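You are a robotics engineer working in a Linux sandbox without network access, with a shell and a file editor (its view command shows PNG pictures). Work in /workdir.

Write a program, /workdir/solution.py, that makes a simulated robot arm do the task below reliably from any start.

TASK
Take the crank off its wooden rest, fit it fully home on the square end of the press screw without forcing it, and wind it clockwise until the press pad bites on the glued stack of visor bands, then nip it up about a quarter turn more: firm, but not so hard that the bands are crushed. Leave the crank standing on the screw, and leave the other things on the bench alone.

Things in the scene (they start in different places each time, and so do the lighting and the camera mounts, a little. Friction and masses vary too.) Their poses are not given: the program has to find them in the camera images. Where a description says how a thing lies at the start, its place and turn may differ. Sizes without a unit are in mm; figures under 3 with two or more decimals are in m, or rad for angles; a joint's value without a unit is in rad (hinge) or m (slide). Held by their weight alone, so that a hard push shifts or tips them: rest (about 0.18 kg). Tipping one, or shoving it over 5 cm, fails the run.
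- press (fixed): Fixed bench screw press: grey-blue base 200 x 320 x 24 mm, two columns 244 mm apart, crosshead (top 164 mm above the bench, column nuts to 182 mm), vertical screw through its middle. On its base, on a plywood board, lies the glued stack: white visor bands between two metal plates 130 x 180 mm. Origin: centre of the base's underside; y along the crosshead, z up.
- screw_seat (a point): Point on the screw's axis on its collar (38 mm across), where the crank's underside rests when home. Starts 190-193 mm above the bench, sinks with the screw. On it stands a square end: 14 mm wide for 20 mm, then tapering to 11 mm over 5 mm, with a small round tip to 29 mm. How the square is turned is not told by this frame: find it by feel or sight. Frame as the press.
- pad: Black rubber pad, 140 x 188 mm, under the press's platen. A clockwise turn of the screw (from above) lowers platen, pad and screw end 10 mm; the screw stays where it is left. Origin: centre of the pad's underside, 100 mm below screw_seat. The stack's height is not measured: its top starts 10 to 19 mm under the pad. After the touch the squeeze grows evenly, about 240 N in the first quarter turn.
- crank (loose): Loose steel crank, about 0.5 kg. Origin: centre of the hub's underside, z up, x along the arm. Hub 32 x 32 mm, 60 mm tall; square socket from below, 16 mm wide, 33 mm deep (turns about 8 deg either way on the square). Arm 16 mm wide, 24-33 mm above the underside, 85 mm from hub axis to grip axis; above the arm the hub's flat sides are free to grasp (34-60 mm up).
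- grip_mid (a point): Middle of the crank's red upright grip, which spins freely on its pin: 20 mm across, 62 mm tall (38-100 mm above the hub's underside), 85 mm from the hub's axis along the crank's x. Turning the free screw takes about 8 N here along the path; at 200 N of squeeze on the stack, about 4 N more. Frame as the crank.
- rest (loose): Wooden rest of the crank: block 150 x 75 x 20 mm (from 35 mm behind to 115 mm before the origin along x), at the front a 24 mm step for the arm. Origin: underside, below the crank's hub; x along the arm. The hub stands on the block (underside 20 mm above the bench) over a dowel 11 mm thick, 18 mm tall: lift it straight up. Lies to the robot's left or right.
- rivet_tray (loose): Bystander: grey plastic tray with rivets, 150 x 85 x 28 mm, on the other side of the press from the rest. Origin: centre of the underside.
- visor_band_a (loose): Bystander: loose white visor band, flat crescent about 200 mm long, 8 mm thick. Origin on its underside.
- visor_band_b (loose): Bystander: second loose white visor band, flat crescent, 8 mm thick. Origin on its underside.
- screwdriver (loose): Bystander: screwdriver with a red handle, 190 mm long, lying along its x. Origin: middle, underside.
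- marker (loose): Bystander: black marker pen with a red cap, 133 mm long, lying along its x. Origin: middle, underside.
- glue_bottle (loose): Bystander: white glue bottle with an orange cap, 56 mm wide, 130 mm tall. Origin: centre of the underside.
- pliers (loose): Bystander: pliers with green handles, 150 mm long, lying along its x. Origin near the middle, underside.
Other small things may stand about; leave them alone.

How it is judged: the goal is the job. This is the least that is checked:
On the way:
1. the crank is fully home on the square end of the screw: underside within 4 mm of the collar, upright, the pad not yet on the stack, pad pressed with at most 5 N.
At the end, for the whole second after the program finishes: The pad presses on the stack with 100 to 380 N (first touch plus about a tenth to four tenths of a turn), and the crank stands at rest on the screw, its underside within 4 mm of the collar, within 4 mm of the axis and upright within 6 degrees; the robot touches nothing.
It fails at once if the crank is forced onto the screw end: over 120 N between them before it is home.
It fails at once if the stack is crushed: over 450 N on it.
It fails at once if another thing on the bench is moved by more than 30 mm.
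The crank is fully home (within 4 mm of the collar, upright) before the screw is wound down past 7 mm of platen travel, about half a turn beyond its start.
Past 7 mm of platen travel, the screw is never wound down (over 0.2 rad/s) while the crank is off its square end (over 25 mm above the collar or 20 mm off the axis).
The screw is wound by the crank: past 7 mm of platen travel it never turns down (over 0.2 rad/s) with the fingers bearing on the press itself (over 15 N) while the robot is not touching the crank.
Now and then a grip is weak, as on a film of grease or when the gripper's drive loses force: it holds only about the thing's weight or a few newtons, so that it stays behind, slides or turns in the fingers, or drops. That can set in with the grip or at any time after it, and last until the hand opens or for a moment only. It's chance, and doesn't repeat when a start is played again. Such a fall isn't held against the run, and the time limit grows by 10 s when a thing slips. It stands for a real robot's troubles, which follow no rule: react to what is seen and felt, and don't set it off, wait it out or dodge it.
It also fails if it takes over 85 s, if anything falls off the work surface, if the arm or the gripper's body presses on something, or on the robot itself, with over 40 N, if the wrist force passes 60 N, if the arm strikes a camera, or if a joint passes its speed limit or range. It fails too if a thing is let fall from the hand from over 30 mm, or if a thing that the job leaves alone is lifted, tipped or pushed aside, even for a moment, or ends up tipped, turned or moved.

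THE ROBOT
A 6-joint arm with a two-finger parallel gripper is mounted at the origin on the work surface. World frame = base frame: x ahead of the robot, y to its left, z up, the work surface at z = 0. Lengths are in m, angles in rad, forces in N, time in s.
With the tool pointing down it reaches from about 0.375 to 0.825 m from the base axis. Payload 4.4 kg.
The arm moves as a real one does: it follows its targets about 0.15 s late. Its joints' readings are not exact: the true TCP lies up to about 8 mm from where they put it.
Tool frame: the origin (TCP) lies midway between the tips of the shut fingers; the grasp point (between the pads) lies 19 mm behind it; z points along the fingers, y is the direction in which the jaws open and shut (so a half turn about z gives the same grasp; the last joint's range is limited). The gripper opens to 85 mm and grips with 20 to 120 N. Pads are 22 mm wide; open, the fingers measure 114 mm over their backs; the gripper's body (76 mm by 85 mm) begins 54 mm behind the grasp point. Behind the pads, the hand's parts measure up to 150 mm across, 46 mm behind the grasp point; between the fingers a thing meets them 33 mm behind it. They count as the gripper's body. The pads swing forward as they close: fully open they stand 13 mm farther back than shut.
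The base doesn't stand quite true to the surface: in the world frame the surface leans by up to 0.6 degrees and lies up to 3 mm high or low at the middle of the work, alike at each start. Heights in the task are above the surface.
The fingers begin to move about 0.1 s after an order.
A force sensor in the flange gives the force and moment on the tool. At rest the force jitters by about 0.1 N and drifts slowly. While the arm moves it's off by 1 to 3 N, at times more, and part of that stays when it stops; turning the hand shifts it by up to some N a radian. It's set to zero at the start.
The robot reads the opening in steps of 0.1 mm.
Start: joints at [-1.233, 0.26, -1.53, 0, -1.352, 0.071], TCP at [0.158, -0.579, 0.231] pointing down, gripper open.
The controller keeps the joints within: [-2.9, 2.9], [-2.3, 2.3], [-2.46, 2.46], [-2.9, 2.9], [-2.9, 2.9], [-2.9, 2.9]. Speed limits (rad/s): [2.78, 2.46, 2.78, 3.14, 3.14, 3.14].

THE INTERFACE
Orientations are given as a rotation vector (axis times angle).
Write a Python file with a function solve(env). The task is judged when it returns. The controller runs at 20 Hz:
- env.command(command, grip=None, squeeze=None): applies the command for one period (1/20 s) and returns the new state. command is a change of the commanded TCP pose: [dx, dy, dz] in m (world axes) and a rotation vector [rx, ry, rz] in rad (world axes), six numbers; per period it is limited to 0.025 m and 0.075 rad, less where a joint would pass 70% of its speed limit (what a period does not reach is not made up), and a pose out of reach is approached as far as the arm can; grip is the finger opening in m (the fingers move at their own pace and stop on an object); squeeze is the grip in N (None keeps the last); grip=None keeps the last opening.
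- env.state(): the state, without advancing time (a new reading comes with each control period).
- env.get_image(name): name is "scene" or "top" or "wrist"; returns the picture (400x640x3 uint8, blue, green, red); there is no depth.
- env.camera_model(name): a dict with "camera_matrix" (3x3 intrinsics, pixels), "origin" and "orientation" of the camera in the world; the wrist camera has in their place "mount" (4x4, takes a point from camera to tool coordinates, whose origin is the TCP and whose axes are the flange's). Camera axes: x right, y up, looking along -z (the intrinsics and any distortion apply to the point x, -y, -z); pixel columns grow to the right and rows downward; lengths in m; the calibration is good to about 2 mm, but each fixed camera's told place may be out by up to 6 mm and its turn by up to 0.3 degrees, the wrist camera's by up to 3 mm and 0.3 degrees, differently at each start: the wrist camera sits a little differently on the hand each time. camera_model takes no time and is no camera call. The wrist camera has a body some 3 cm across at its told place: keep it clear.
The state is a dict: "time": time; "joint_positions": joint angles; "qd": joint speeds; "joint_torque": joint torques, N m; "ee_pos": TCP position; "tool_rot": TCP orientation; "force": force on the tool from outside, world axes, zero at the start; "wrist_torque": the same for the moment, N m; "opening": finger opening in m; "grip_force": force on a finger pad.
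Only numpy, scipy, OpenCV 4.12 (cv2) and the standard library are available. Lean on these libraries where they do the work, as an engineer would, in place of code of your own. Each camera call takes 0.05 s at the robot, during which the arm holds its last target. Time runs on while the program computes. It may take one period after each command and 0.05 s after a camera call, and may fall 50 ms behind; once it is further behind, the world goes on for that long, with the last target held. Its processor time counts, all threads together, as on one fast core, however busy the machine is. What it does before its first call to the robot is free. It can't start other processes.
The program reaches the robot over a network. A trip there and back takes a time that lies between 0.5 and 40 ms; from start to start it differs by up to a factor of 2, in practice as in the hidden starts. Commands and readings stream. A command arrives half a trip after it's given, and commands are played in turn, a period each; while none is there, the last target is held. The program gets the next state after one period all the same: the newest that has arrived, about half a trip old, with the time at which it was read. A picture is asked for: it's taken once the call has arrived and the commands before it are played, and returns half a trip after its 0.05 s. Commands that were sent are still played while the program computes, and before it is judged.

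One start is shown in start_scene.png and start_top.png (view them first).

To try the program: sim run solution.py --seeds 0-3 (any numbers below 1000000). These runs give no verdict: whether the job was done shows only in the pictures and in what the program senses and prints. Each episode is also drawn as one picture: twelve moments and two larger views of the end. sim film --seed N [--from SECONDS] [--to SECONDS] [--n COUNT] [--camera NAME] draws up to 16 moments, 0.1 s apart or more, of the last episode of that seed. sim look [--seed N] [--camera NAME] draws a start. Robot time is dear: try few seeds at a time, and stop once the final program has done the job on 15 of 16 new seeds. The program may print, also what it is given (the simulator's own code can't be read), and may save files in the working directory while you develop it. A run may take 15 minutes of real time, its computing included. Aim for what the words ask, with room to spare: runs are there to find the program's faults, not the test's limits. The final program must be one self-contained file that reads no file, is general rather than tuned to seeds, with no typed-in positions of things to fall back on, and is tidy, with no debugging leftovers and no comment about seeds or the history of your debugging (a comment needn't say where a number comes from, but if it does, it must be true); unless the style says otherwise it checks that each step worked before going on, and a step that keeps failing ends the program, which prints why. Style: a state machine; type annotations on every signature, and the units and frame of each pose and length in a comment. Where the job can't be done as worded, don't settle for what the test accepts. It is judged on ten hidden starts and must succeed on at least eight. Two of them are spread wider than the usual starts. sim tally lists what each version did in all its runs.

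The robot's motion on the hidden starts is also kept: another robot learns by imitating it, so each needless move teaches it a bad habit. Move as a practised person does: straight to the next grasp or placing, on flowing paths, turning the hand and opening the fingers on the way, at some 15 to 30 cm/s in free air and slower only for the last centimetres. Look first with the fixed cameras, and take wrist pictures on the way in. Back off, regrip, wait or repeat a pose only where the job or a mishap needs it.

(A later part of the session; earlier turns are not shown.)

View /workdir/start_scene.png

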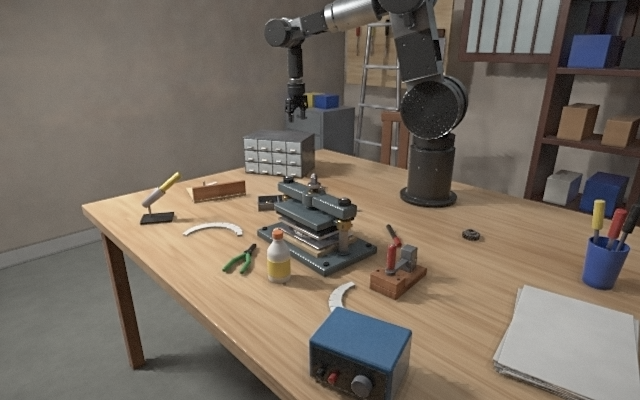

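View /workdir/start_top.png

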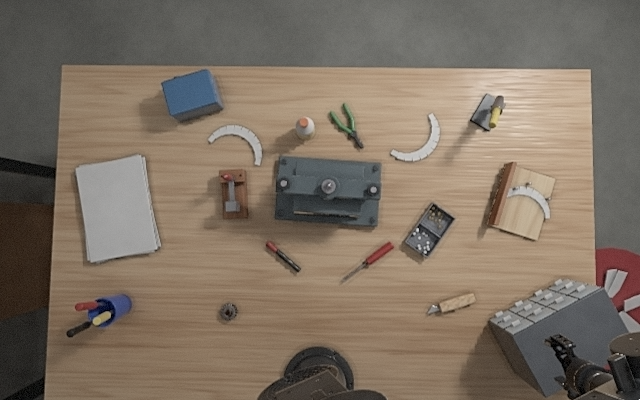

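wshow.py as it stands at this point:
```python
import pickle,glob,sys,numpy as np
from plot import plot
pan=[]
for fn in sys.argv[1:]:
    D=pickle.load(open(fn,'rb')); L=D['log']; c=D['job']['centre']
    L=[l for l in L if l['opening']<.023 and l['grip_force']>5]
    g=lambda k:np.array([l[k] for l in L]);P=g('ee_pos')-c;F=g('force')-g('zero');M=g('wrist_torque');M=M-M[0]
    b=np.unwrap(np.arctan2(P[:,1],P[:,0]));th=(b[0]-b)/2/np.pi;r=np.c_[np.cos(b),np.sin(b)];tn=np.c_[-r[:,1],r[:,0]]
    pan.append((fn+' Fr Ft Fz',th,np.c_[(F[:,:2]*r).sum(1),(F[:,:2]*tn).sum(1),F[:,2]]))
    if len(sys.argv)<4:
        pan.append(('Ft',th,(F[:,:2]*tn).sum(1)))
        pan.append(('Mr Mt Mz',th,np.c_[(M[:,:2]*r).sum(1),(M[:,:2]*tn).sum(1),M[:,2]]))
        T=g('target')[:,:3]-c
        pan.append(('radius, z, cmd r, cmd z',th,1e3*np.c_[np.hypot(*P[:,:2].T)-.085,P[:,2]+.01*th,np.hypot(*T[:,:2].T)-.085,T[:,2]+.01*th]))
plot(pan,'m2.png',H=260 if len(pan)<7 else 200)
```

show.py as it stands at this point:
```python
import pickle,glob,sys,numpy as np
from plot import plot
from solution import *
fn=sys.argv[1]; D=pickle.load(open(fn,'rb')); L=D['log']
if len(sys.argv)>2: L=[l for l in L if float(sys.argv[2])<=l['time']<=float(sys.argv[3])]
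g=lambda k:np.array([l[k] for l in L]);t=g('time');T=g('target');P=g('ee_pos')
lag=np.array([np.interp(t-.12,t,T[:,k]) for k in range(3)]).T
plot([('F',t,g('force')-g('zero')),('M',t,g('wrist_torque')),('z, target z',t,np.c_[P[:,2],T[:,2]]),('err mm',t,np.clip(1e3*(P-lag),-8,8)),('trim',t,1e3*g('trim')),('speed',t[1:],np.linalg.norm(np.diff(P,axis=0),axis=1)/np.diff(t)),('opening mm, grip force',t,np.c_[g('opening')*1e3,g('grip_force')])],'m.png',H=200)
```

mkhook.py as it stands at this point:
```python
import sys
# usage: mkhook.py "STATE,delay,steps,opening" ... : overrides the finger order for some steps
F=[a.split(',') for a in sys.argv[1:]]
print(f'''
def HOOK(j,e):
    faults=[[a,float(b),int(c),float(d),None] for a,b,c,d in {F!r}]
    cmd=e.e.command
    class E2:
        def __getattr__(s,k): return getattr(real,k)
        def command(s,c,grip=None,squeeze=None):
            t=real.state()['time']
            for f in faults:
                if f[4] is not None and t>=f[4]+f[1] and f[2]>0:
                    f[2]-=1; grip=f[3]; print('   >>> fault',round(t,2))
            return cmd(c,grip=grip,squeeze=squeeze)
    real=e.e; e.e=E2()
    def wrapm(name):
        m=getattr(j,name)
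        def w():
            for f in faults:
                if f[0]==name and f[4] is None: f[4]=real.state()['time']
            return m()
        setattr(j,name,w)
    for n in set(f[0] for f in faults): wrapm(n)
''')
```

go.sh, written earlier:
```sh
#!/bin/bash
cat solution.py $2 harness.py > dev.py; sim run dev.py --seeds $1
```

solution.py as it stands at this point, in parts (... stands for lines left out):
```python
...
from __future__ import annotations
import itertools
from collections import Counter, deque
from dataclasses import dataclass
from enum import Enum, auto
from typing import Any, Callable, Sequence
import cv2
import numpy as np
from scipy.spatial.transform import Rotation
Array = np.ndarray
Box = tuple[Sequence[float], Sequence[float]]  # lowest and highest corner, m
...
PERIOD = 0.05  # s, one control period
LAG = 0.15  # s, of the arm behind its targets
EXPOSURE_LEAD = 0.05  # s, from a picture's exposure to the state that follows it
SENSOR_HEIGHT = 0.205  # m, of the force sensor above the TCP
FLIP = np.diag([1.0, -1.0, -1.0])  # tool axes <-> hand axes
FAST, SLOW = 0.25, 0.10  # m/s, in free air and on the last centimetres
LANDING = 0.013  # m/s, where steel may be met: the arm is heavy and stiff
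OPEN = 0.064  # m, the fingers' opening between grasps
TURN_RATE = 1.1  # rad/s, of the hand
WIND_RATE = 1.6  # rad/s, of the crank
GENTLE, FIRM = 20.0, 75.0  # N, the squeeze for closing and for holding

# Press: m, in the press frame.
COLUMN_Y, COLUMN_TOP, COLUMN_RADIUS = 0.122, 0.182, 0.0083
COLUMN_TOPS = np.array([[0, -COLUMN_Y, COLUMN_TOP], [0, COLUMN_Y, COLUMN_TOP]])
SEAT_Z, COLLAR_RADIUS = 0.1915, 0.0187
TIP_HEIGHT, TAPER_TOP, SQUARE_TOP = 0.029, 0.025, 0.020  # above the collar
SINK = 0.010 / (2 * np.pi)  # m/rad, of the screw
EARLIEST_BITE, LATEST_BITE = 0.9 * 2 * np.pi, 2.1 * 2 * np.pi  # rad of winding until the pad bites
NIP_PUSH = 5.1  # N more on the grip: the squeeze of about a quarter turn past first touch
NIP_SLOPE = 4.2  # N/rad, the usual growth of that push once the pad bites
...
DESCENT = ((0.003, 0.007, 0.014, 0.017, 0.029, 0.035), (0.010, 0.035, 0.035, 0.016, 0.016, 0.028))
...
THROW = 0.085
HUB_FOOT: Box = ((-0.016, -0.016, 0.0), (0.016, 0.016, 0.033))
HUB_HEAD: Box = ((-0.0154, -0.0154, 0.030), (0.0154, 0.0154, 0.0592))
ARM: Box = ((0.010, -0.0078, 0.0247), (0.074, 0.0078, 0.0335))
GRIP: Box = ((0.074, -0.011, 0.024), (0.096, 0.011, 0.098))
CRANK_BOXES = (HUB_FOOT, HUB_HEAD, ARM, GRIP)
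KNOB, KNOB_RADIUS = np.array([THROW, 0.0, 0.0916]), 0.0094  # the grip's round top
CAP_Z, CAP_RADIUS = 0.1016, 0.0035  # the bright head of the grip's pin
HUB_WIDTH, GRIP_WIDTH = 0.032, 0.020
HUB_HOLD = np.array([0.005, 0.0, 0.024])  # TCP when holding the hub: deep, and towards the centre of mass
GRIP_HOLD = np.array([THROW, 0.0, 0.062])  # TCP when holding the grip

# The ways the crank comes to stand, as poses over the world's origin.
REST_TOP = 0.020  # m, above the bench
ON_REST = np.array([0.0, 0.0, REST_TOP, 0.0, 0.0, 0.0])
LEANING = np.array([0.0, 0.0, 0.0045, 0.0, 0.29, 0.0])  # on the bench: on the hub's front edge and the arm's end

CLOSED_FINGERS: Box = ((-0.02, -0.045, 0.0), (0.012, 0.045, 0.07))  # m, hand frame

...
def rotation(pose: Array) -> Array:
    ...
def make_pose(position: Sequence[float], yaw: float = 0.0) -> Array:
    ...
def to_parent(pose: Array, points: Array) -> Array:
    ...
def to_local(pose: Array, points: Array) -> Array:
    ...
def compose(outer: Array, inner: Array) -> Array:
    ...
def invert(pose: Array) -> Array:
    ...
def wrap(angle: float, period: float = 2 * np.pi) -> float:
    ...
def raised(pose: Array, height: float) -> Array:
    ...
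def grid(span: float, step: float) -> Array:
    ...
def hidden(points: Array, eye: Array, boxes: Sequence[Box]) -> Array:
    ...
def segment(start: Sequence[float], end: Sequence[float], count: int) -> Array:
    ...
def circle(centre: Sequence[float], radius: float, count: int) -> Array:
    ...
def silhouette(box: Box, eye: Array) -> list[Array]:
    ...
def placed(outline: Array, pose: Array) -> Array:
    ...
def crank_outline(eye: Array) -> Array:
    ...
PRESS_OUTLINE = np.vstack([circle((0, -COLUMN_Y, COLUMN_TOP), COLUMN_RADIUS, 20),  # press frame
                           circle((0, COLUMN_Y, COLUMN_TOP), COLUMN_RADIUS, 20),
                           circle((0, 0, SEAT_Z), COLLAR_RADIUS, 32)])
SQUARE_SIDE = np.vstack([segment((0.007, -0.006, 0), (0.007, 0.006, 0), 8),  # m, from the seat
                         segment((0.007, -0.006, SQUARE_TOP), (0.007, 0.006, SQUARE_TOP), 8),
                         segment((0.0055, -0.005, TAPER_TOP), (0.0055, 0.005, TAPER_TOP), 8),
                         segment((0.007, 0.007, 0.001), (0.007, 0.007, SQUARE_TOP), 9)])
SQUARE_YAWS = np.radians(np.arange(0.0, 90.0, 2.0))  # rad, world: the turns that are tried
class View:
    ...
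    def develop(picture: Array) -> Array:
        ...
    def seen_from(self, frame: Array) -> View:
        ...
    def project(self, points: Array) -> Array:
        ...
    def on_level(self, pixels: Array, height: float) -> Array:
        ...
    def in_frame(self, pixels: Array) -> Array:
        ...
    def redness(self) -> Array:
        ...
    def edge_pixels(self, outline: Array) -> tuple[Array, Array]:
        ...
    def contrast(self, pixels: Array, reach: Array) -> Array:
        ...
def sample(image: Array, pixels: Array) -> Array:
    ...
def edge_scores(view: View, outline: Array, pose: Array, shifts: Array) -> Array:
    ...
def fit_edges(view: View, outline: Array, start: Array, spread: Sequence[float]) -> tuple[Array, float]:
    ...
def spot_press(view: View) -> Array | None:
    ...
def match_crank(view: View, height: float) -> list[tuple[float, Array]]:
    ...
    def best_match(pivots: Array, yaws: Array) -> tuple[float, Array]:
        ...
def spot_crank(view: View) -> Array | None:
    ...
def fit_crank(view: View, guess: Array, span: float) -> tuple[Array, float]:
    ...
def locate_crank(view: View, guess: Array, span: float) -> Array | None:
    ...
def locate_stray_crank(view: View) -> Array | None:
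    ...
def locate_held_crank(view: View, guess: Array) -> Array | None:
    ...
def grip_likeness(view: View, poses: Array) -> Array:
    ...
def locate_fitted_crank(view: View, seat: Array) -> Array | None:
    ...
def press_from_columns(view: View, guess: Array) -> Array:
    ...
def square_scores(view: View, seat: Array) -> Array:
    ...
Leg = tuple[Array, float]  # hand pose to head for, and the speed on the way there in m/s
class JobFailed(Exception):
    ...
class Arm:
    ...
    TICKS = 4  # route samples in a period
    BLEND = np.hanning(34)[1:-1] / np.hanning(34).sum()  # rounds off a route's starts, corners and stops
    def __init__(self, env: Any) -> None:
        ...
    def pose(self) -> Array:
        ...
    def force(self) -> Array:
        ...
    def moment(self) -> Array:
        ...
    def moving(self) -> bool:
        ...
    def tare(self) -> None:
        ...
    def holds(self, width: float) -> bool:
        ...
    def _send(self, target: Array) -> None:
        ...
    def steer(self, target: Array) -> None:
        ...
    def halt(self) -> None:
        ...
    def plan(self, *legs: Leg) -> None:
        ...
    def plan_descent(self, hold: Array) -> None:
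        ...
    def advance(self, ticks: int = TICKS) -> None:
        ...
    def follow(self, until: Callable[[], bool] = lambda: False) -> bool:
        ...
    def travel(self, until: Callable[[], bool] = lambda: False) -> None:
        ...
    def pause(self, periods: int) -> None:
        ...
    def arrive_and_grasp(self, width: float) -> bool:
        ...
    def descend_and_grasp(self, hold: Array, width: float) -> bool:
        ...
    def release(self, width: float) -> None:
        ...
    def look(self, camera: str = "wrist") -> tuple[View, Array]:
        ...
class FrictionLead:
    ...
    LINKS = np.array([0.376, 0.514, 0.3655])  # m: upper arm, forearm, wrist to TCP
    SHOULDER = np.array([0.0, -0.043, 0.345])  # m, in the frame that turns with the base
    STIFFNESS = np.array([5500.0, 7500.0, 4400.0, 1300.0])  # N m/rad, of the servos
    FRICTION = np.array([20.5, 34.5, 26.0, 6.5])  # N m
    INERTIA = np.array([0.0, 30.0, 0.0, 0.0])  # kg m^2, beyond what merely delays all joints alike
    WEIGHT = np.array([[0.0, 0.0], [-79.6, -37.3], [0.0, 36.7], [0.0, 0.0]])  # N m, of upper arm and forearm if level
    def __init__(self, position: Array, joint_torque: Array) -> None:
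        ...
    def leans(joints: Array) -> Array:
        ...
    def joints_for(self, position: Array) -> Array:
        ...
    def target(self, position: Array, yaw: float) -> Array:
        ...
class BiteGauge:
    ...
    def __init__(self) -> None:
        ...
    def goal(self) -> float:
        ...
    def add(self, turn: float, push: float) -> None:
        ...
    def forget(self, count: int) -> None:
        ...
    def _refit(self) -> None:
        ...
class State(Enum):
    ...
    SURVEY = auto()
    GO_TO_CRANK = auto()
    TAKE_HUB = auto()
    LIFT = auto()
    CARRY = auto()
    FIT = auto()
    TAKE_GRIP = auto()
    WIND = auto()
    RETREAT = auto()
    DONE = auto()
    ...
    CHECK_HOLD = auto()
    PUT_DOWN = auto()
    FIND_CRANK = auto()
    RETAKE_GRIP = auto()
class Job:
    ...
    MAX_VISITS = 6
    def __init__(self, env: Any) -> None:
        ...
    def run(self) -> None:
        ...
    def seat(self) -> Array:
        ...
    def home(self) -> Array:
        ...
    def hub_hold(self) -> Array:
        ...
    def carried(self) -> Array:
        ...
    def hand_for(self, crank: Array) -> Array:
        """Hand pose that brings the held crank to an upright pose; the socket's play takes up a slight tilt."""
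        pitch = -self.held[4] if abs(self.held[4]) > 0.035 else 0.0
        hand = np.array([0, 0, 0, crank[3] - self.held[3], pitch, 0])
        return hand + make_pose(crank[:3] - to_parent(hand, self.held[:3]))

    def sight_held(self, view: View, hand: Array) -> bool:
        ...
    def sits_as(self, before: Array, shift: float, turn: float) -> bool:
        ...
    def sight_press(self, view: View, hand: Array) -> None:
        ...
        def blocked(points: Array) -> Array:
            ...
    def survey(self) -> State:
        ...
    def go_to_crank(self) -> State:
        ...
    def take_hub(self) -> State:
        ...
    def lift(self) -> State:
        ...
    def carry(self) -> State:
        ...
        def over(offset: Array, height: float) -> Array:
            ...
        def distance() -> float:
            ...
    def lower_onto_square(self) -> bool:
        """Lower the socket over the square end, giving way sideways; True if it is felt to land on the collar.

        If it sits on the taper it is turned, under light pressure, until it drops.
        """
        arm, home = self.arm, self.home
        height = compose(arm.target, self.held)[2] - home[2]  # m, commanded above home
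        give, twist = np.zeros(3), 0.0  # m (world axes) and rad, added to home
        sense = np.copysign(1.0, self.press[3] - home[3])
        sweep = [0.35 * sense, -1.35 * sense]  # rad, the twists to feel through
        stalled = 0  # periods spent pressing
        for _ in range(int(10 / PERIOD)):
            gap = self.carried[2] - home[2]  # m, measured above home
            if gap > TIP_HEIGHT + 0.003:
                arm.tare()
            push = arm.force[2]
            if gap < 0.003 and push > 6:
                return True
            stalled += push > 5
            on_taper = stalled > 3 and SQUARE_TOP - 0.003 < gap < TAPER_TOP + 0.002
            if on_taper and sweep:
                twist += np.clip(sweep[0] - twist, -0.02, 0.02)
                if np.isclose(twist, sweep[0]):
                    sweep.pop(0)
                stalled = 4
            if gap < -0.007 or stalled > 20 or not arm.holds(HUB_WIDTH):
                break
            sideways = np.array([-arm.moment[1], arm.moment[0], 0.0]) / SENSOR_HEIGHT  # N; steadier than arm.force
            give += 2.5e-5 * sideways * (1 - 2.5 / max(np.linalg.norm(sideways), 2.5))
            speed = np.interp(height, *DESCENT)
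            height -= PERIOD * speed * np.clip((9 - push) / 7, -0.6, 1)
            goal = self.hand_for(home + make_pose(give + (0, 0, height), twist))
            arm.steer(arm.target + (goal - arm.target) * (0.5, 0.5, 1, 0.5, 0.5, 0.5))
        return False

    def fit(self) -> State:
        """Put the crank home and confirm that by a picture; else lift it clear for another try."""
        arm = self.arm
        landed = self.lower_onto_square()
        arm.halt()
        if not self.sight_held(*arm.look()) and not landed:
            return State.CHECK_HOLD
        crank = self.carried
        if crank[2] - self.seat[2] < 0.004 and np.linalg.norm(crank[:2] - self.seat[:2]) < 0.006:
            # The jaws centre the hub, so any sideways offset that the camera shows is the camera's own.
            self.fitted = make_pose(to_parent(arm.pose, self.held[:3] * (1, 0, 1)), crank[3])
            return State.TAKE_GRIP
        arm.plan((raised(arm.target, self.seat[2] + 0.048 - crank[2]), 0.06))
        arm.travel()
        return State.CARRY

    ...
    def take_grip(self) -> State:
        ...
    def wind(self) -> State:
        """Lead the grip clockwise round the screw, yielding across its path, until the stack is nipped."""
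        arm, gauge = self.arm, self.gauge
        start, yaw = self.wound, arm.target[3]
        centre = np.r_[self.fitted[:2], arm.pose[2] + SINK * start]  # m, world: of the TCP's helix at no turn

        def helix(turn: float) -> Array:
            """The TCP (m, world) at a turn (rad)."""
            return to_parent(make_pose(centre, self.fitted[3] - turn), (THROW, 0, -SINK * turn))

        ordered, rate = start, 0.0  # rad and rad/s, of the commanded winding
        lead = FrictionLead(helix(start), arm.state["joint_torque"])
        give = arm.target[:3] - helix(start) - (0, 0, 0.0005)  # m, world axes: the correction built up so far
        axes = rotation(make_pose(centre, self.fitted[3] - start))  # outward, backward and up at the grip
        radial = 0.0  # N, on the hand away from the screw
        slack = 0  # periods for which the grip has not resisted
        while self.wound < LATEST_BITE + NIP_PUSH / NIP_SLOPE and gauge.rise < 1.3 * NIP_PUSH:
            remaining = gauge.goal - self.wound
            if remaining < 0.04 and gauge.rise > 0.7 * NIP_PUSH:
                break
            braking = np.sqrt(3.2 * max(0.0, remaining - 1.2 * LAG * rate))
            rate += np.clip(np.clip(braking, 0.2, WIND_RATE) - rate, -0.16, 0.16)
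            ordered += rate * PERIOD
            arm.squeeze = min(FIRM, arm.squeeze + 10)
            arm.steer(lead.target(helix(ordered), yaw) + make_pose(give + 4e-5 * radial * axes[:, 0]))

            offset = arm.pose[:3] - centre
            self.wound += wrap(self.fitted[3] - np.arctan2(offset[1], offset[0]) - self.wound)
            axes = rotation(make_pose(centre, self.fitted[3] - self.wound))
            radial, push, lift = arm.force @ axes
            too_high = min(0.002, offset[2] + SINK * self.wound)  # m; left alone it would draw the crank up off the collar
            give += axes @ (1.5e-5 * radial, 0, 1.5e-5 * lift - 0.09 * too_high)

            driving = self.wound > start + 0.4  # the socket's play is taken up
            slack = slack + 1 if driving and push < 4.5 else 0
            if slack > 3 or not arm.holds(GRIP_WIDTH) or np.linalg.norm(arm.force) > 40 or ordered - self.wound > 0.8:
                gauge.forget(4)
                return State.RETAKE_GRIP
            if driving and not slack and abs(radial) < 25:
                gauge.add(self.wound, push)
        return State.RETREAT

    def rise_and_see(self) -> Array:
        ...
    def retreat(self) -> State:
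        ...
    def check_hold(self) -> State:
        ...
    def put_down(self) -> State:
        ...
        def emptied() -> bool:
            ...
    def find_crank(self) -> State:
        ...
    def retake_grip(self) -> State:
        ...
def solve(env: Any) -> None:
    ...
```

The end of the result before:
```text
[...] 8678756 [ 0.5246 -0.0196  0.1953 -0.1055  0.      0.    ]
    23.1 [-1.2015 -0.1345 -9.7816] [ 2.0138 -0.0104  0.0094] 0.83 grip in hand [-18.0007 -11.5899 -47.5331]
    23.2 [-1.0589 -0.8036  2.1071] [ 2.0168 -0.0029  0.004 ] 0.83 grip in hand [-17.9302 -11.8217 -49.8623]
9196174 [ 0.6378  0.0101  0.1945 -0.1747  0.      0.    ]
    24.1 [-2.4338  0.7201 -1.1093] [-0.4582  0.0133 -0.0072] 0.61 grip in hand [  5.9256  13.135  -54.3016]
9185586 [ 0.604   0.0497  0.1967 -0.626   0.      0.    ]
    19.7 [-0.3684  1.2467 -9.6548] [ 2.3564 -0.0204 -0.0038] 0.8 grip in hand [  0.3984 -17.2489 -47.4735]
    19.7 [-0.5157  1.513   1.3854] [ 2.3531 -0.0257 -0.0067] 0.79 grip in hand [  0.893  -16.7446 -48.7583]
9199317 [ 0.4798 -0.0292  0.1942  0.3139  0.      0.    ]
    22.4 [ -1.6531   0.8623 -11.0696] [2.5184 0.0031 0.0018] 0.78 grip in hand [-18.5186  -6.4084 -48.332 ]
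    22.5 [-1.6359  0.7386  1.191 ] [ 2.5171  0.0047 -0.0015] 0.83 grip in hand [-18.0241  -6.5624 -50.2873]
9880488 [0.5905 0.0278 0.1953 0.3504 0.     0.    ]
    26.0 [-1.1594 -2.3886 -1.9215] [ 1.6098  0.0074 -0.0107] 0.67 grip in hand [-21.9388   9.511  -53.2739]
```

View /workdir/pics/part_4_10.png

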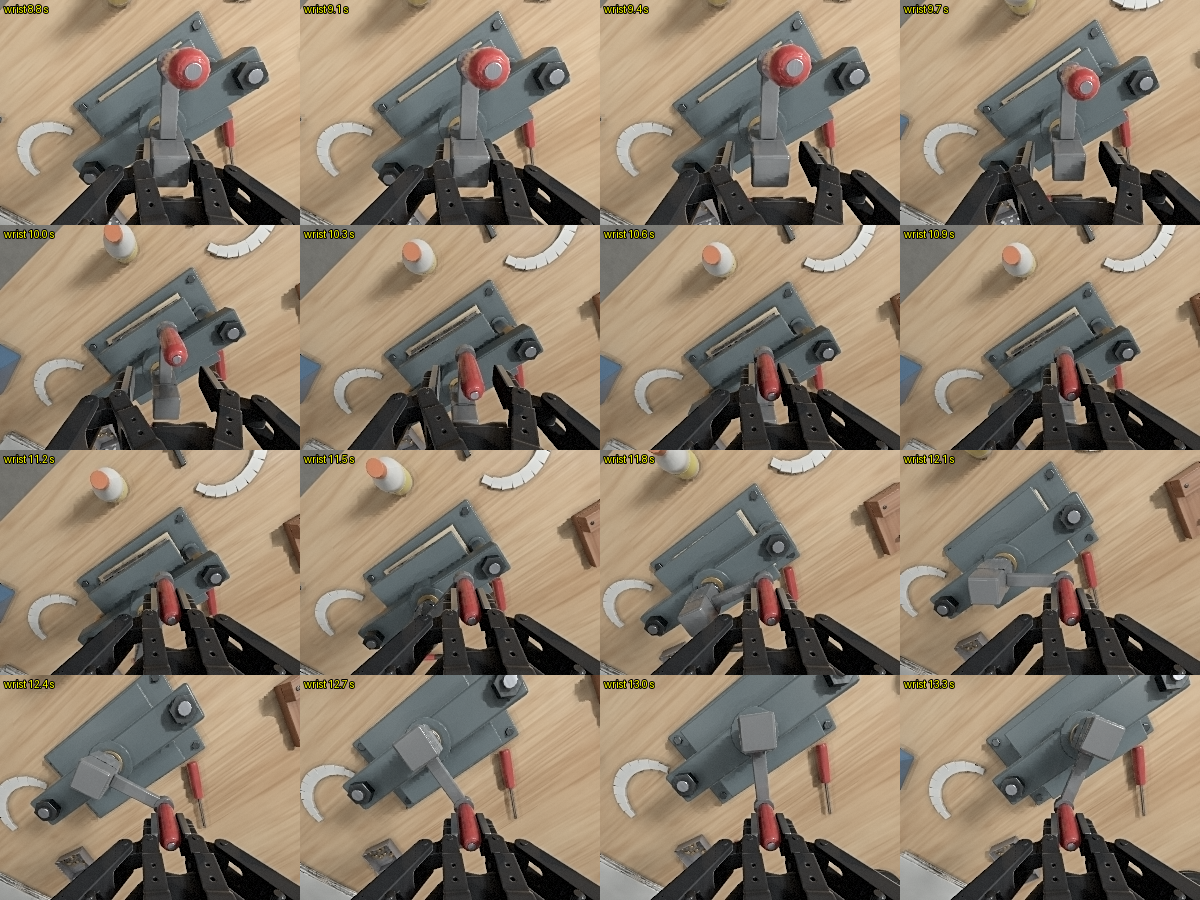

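```bash
cd /workdir && python3 - <<'E'
s=open('solution.py').read()
s=s.replace('''GENTLE, FIRM = 20.0, 75.0  # N, the squeeze for closing and for holding
''','''GENTLE, FIRM = 20.0, 75.0  # N, the squeeze for closing and for carrying
WIND_SQUEEZE = 35.0  # N: enough to lead the grip, yet a crank that leans can right itself between the pads
''')
s=s.replace('arm.squeeze = min(FIRM, arm.squeeze + 10)','arm.squeeze = min(WIND_SQUEEZE, arm.squeeze + 5)')
open('solution.py','w').write(s)
E
./go.sh 11 h.py; L=$(ls -t d/r_* | head -1); python3 wshow.py $L
```

View /workdir/m2.png

```text
seed 11: ran (23.14 s, 0.12 s of it while the program computed)
  peaks (forces smoothed over 0.04 s; joint_speed as a share of its limit): {'wrist_N': 17.52, 'joint_speed': 0.2}
  printed:
      0.0 s  SURVEY
      0.1 s  GO_TO_CRANK
      1.6 s  TAKE_HUB
      3.2 s  LIFT
      4.0 s  CARRY
      7.3 s  FIT
     10.3 s  TAKE_GRIP
     12.1 s  WIND
     20.7 s  RETREAT
    Done after 2.00 turns: the nip added 4.8 N at the grip
    LOG d/r_1151769.pkl squares [88, 2, 4] min support {'crank': 0.74, 'held': 0.83, 'onscrew': 0.88}
       held [-0.0084 -0.0005 -0.0221 -0.0033  0.0619  0.0003] fitted-home [-0.0013  0.0011  0.0007 -0.3513] bite 1.84 slope 4.47 level 8.9
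seed 11 drawn, picture: /workdir/pics/film_28_11.png
1 run
```

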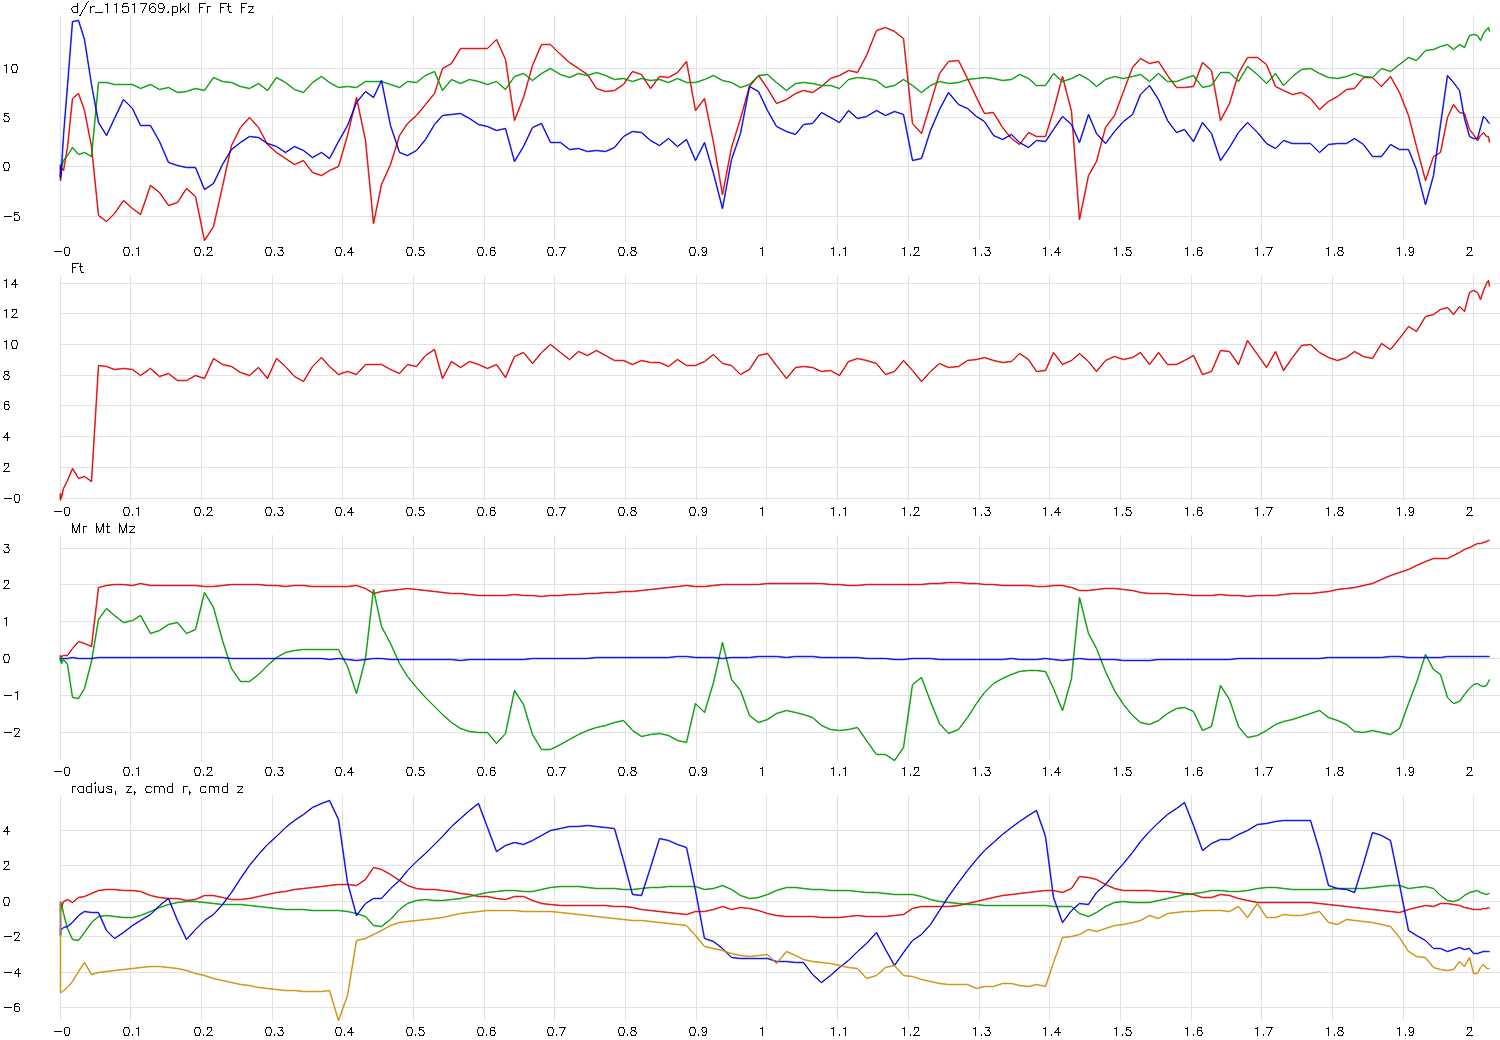

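```bash
cd /workdir && python3 - <<'E'
s=open('solution.py').read()
s=s.replace('''        """Hand pose that brings the held crank to an upright pose; the socket's play takes up a slight tilt."""
        pitch = -self.held[4] if abs(self.held[4]) > 0.035 else 0.0
        hand = np.array([0, 0, 0, crank[3] - self.held[3], pitch, 0])
''','''        """Hand pose that brings the held crank to an upright pose."""
        hand = np.array([0, 0, 0, crank[3] - self.held[3], NOSE_DOWN - self.held[4], 0])
''')
s=s.replace('''GRIP_HOLD = np.array([THROW, 0.0, 0.062])  # TCP when holding the grip
''','''GRIP_HOLD = np.array([THROW, 0.0, 0.062])  # TCP when holding the grip
NOSE_DOWN = 0.008  # rad of pitch at landing: let go on its hub's back edge, the crank would rock over forwards
''')
old=s[s.index('            push = arm.force[2]\n'):s.index('            stalled += push > 5')]
s=s.replace(old,'''            sideways = np.array([-arm.moment[1], arm.moment[0], 0.0]) / SENSOR_HEIGHT  # N; steadier than arm.force
            rubbing = np.linalg.norm(sideways)
            push = arm.force[2] - 0.35 * rubbing  # N, beyond what friction on the square's flanks explains
            if gap < 0.003 and push > 6:
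                return True
''')
old=s[s.index('            sideways = np.array([-arm.moment[1], arm.moment[0], 0.0]) / SENSOR_HEIGHT  # N; steadier than arm.force\n            give'):s.index('            speed = np.interp(height, *DESCENT)')]
s=s.replace(old,'''            if rubbing > 2.5 and (arm.target - arm.pose)[:3] @ sideways < 0.001 * rubbing:  # not ahead of a stuck joint
                give += 2.5e-5 * sideways * (1 - 2.5 / rubbing)
''')
s=s.replace("give = arm.target[:3] - helix(start) - (0, 0, 0.0005)  #","give = arm.target[:3] - helix(start)  #")
s=s.replace('''            arm.steer(lead.target(helix(ordered), yaw) + make_pose(give + 4e-5 * radial * axes[:, 0]))
''','''            widening = 3e-4 * rate + 4e-5 * radial  # m; the servos' smoothing shrinks the circle
            arm.steer(lead.target(helix(ordered), yaw) + make_pose(give + widening * axes[:, 0]))
''')
open('solution.py','w').write(s)
E
cat >> h.py <<'E'
NOSE_DOWN=-0.04
E
./go.sh 12 h.py; L=$(ls -t d/r_* | head -1); python3 wshow.py $L; python3 show.py $L 6 14;  sim film --seed 12 --from 10 --to 14.5 --n 16 --camera wrist
```

View /workdir/m2.png

View /workdir/m.png

```text
seed 12: ran (14.97 s, 0.11 s of it while the program computed)
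  peaks (forces smoothed over 0.04 s; joint_speed as a share of its limit): {'wrist_N': 34.16, 'joint_speed': 0.18}
  printed:
      0.0 s  SURVEY
      0.1 s  GO_TO_CRANK
      4.4 s  TAKE_HUB
      6.0 s  LIFT
      6.7 s  CARRY
      9.4 s  FIT
    Stopped: the hand ran into something
    LOG d/r_1205079.pkl squares [88, 86, 86] min support {'crank': 0.82, 'held': 0.76}
       held [-0.0025  0.001  -0.0238 -0.0037 -0.0155  0.0024] fitted-home [-0.5254  0.1115 -0.1976  0.0349] bite 2.1 slope 4.2 level 0.0
seed 12 drawn, picture: /workdir/pics/film_29_12.png
1 run
picture: /workdir/pics/part_5_12.png
Traceback (most recent call last):
  File "/workdir/wshow.py", line 7, in <module>
    g=lambda k:np.array([l[k] for l in L]);P=g('ee_pos')-c;F=g('force')-g('zero');M=g('wrist_torque');M=M-M[0]
                                             ~~~~~~~~~~~^~
ValueError: operands could not be broadcast together with shapes (0,) (3,)
```

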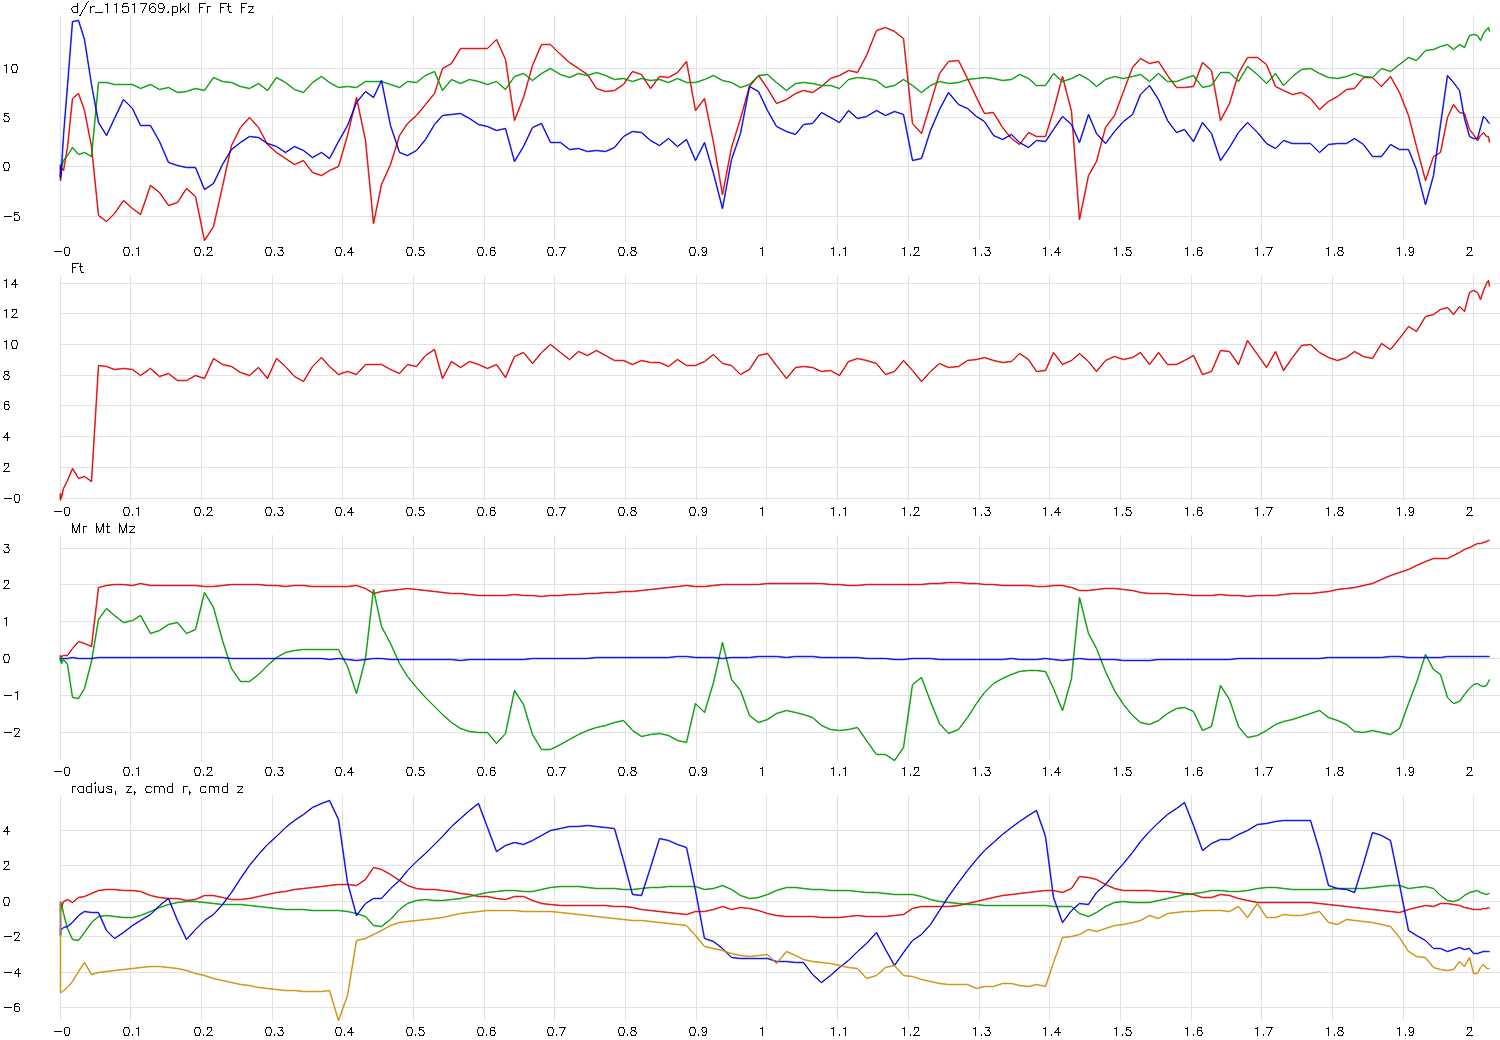

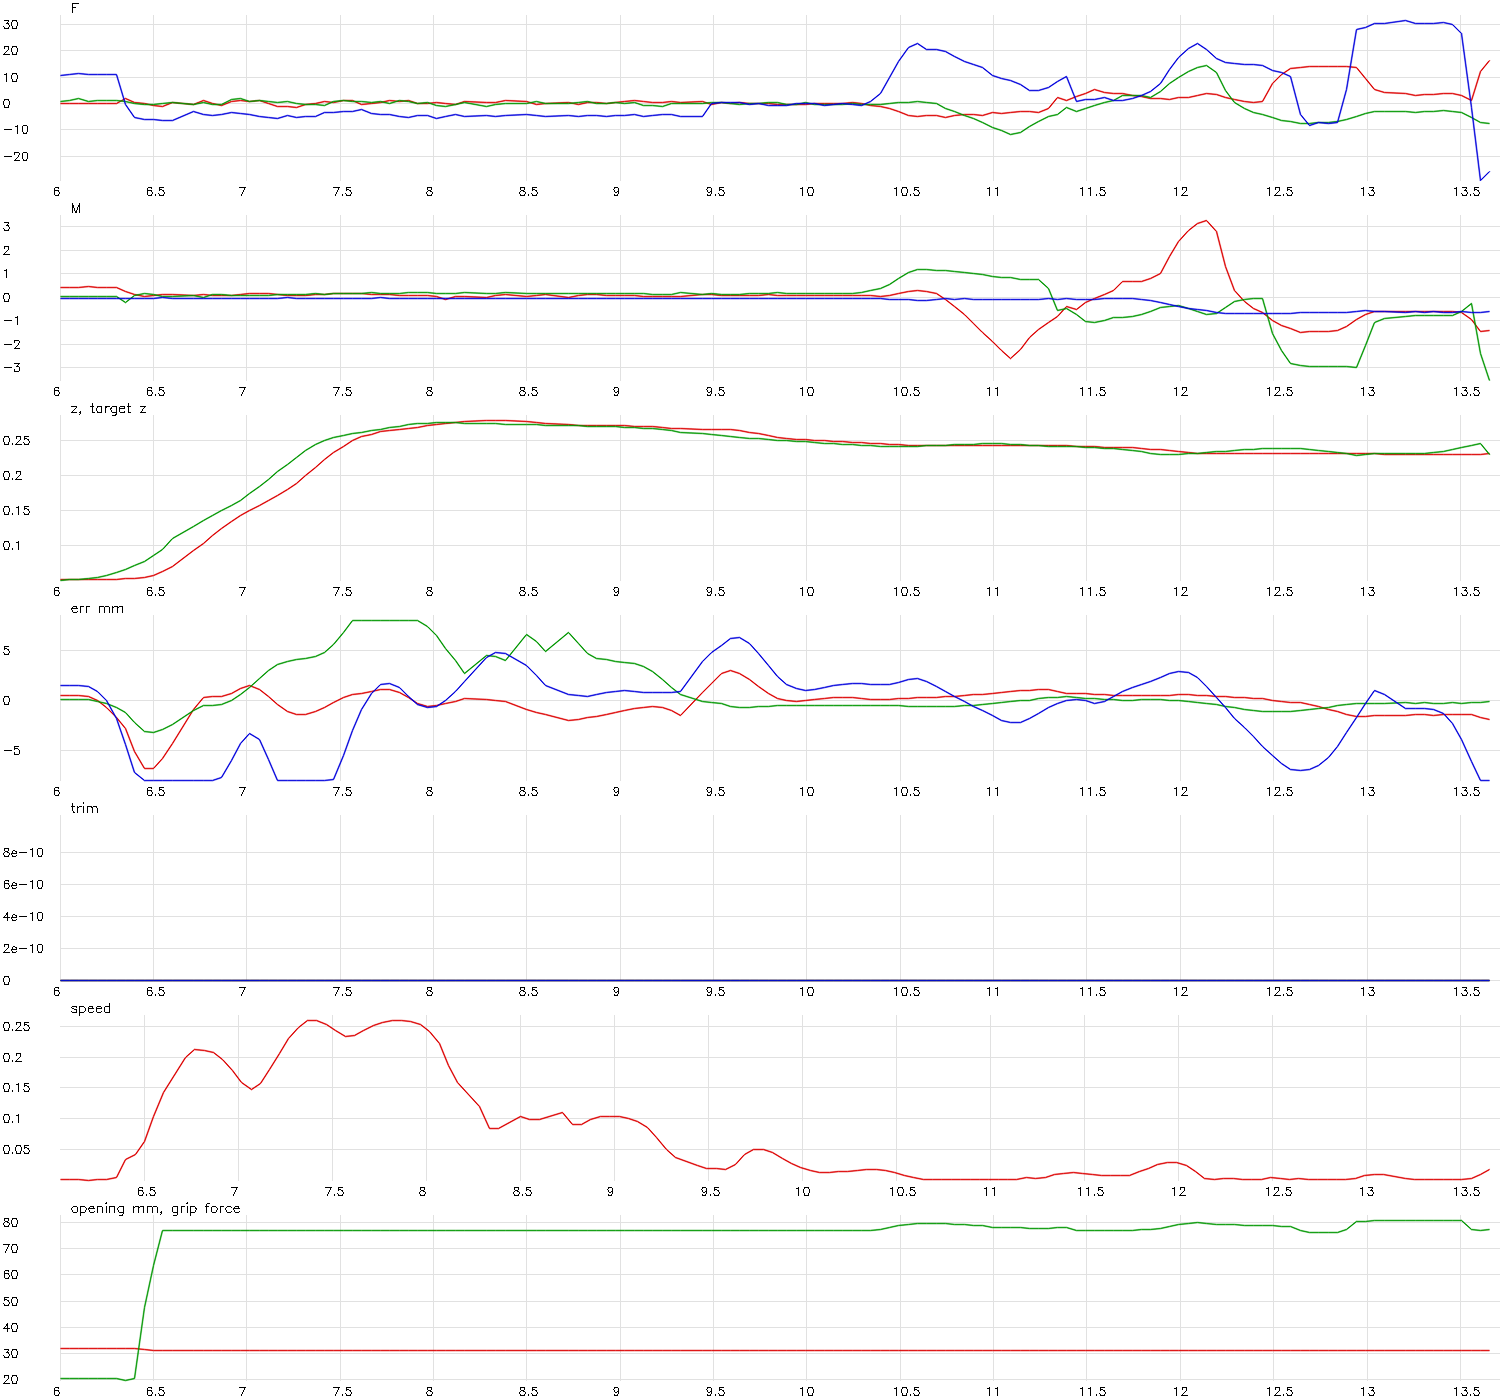

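```bash
cd /workdir && python3 - <<'E'
s=open('solution.py').read()
s=s.replace('''                stalled = 4
            if gap < -0.007''','''                stalled = 4
            elif gap < SQUARE_TOP and abs(arm.moment[2]) > 0.06:  # N m: at the end of the socket's play
                twist += np.clip(0.1 * arm.moment[2], -0.02, 0.02)
            if gap < -0.007''')
s=s.replace('''"""Lower the socket over the square end, giving way sideways; True if it is felt to land on the collar.''','''"""Lower the socket over the square end, giving way to push and twist; True if it is felt to land.''')
s=s.replace('''            return State.TAKE_GRIP
        arm.plan((raised(arm.target, self.seat[2] + 0.048''','''            return State.TAKE_GRIP
        if crank[2] - self.seat[2] < SQUARE_TOP - 0.003:  # wedged part way on: let go, and it slides home
            return State.FIND_CRANK
        arm.plan((raised(arm.target, self.seat[2] + 0.048''')
open('solution.py','w').write(s)
E
./go.sh 12 h.py; L=$(ls -t d/r_* | head -1); python3 wshow.py $L; python3 show.py $L 9 16; python3 -c "
import cv2,numpy as np
cv2.imwrite('m.png',np.vstack([cv2.imread('m.png')[:600],cv2.imread('m2.png')]))"
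```

View /workdir/m.png

```text
seed 12: ran (27.4 s, 0.11 s of it while the program computed)
  peaks (forces smoothed over 0.04 s; joint_speed as a share of its limit): {'wrist_N': 40.81, 'joint_speed': 0.21}
  printed:
      0.0 s  SURVEY
      0.1 s  GO_TO_CRANK
      4.4 s  TAKE_HUB
      5.9 s  LIFT
      6.7 s  CARRY
      9.4 s  FIT
     12.8 s  TAKE_GRIP
     14.5 s  WIND
     16.1 s  RETAKE_GRIP
     18.8 s  WIND
     25.0 s  RETREAT
    Done after 1.67 turns: the nip added 5.0 N at the grip
    LOG d/r_1287579.pkl squares [80, 86, 86] min support {'crank': 0.81, 'held': 0.77, 'onscrew': 0.64}
       held [-0.0028  0.0009 -0.0239 -0.002  -0.0105  0.0022] fitted-home [ 0.002  -0.0026  0.0018 -0.3698] bite 1.53 slope 4.21 level 8.8
seed 12 drawn, picture: /workdir/pics/film_30_12.png
1 run
```

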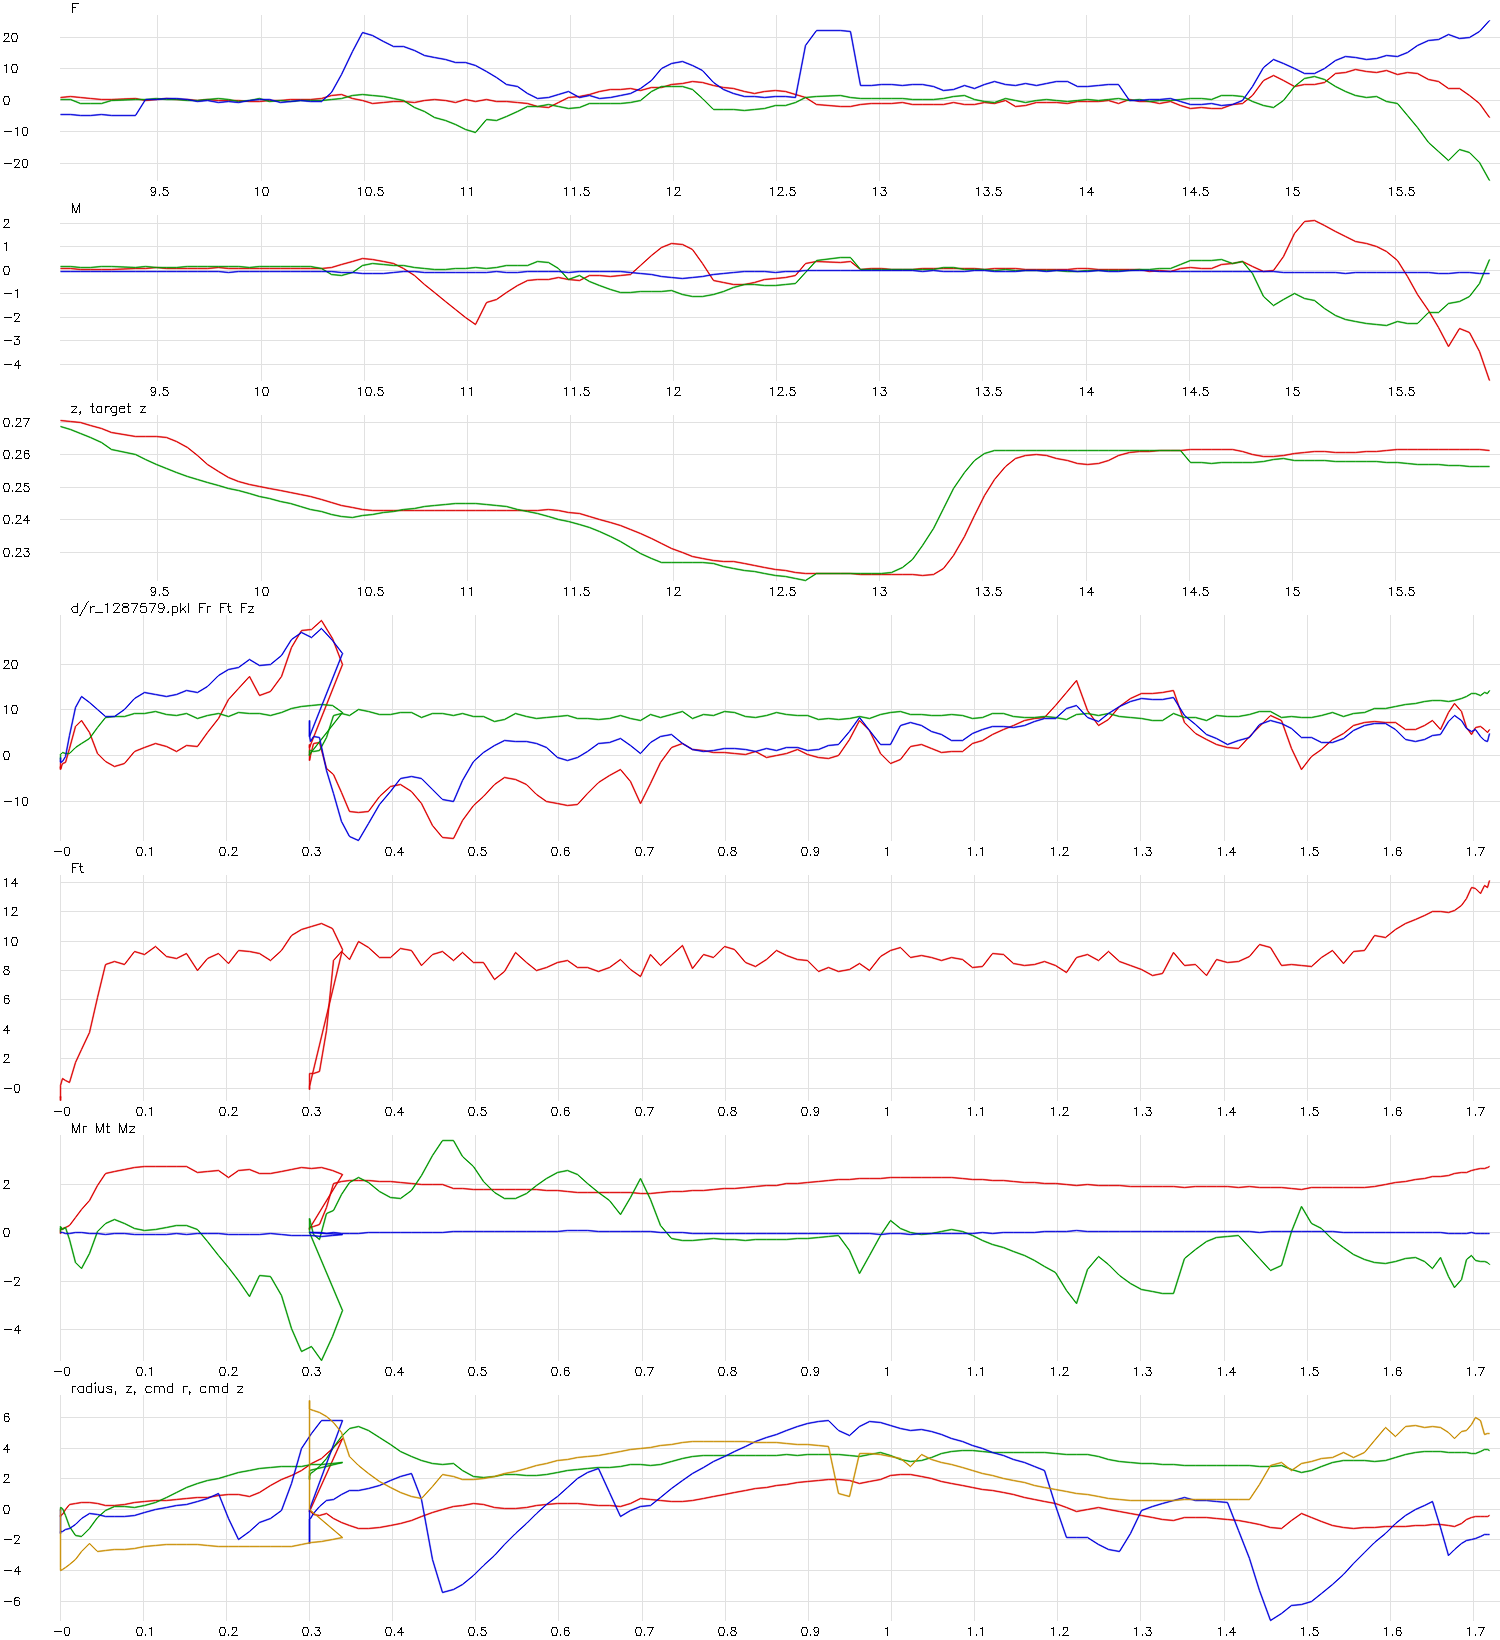

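```bash
cd /workdir && sed -i 's/np.linalg.norm(arm.force) > 40 or/np.linalg.norm(arm.force) > 34 or/' solution.py && python3 mkhook.py lift,0,14,0.04 fit,0.35,3,0.04 > h.py && ./go.sh 13 h.py | grep -v '>>>'
```

```text
seed 13: ran (30.77 s, 0.38 s of it while the program computed)
  peaks (forces smoothed over 0.04 s; joint_speed as a share of its limit): {'wrist_N': 26.62, 'joint_speed': 0.39}
  printed:
      0.0 s  SURVEY
      0.1 s  GO_TO_CRANK
      5.0 s  TAKE_HUB
      6.6 s  LIFT
      7.3 s  CHECK_HOLD
      7.8 s  FIND_CRANK
      8.3 s  TAKE_HUB
      9.8 s  LIFT
     10.6 s  CARRY
     13.5 s  FIT
          held None [0.18, 0.39, 0.46, 0.49, 0.34]
     14.2 s  CHECK_HOLD
     15.2 s  PUT_DOWN
     15.7 s  FIND_CRANK
     17.0 s  RETAKE_GRIP
     19.4 s  WIND
     28.3 s  RETREAT
    Done after 2.07 turns: the nip added 4.6 N at the grip
    LOG d/r_1402472.pkl squares [72, 76, 74] min support {'crank': 0.83, 'held': 0.56, 'onscrew': 0.66}
       held [-0.0209 -0.0035 -0.0566 -0.0006  0.2676  0.0002] fitted-home [-0.002  -0.0015 -0.0003  0.0009] bite 1.92 slope 4.67 level 8.7
seed 13 drawn, picture: /workdir/pics/film_31_13.png
1 run
```

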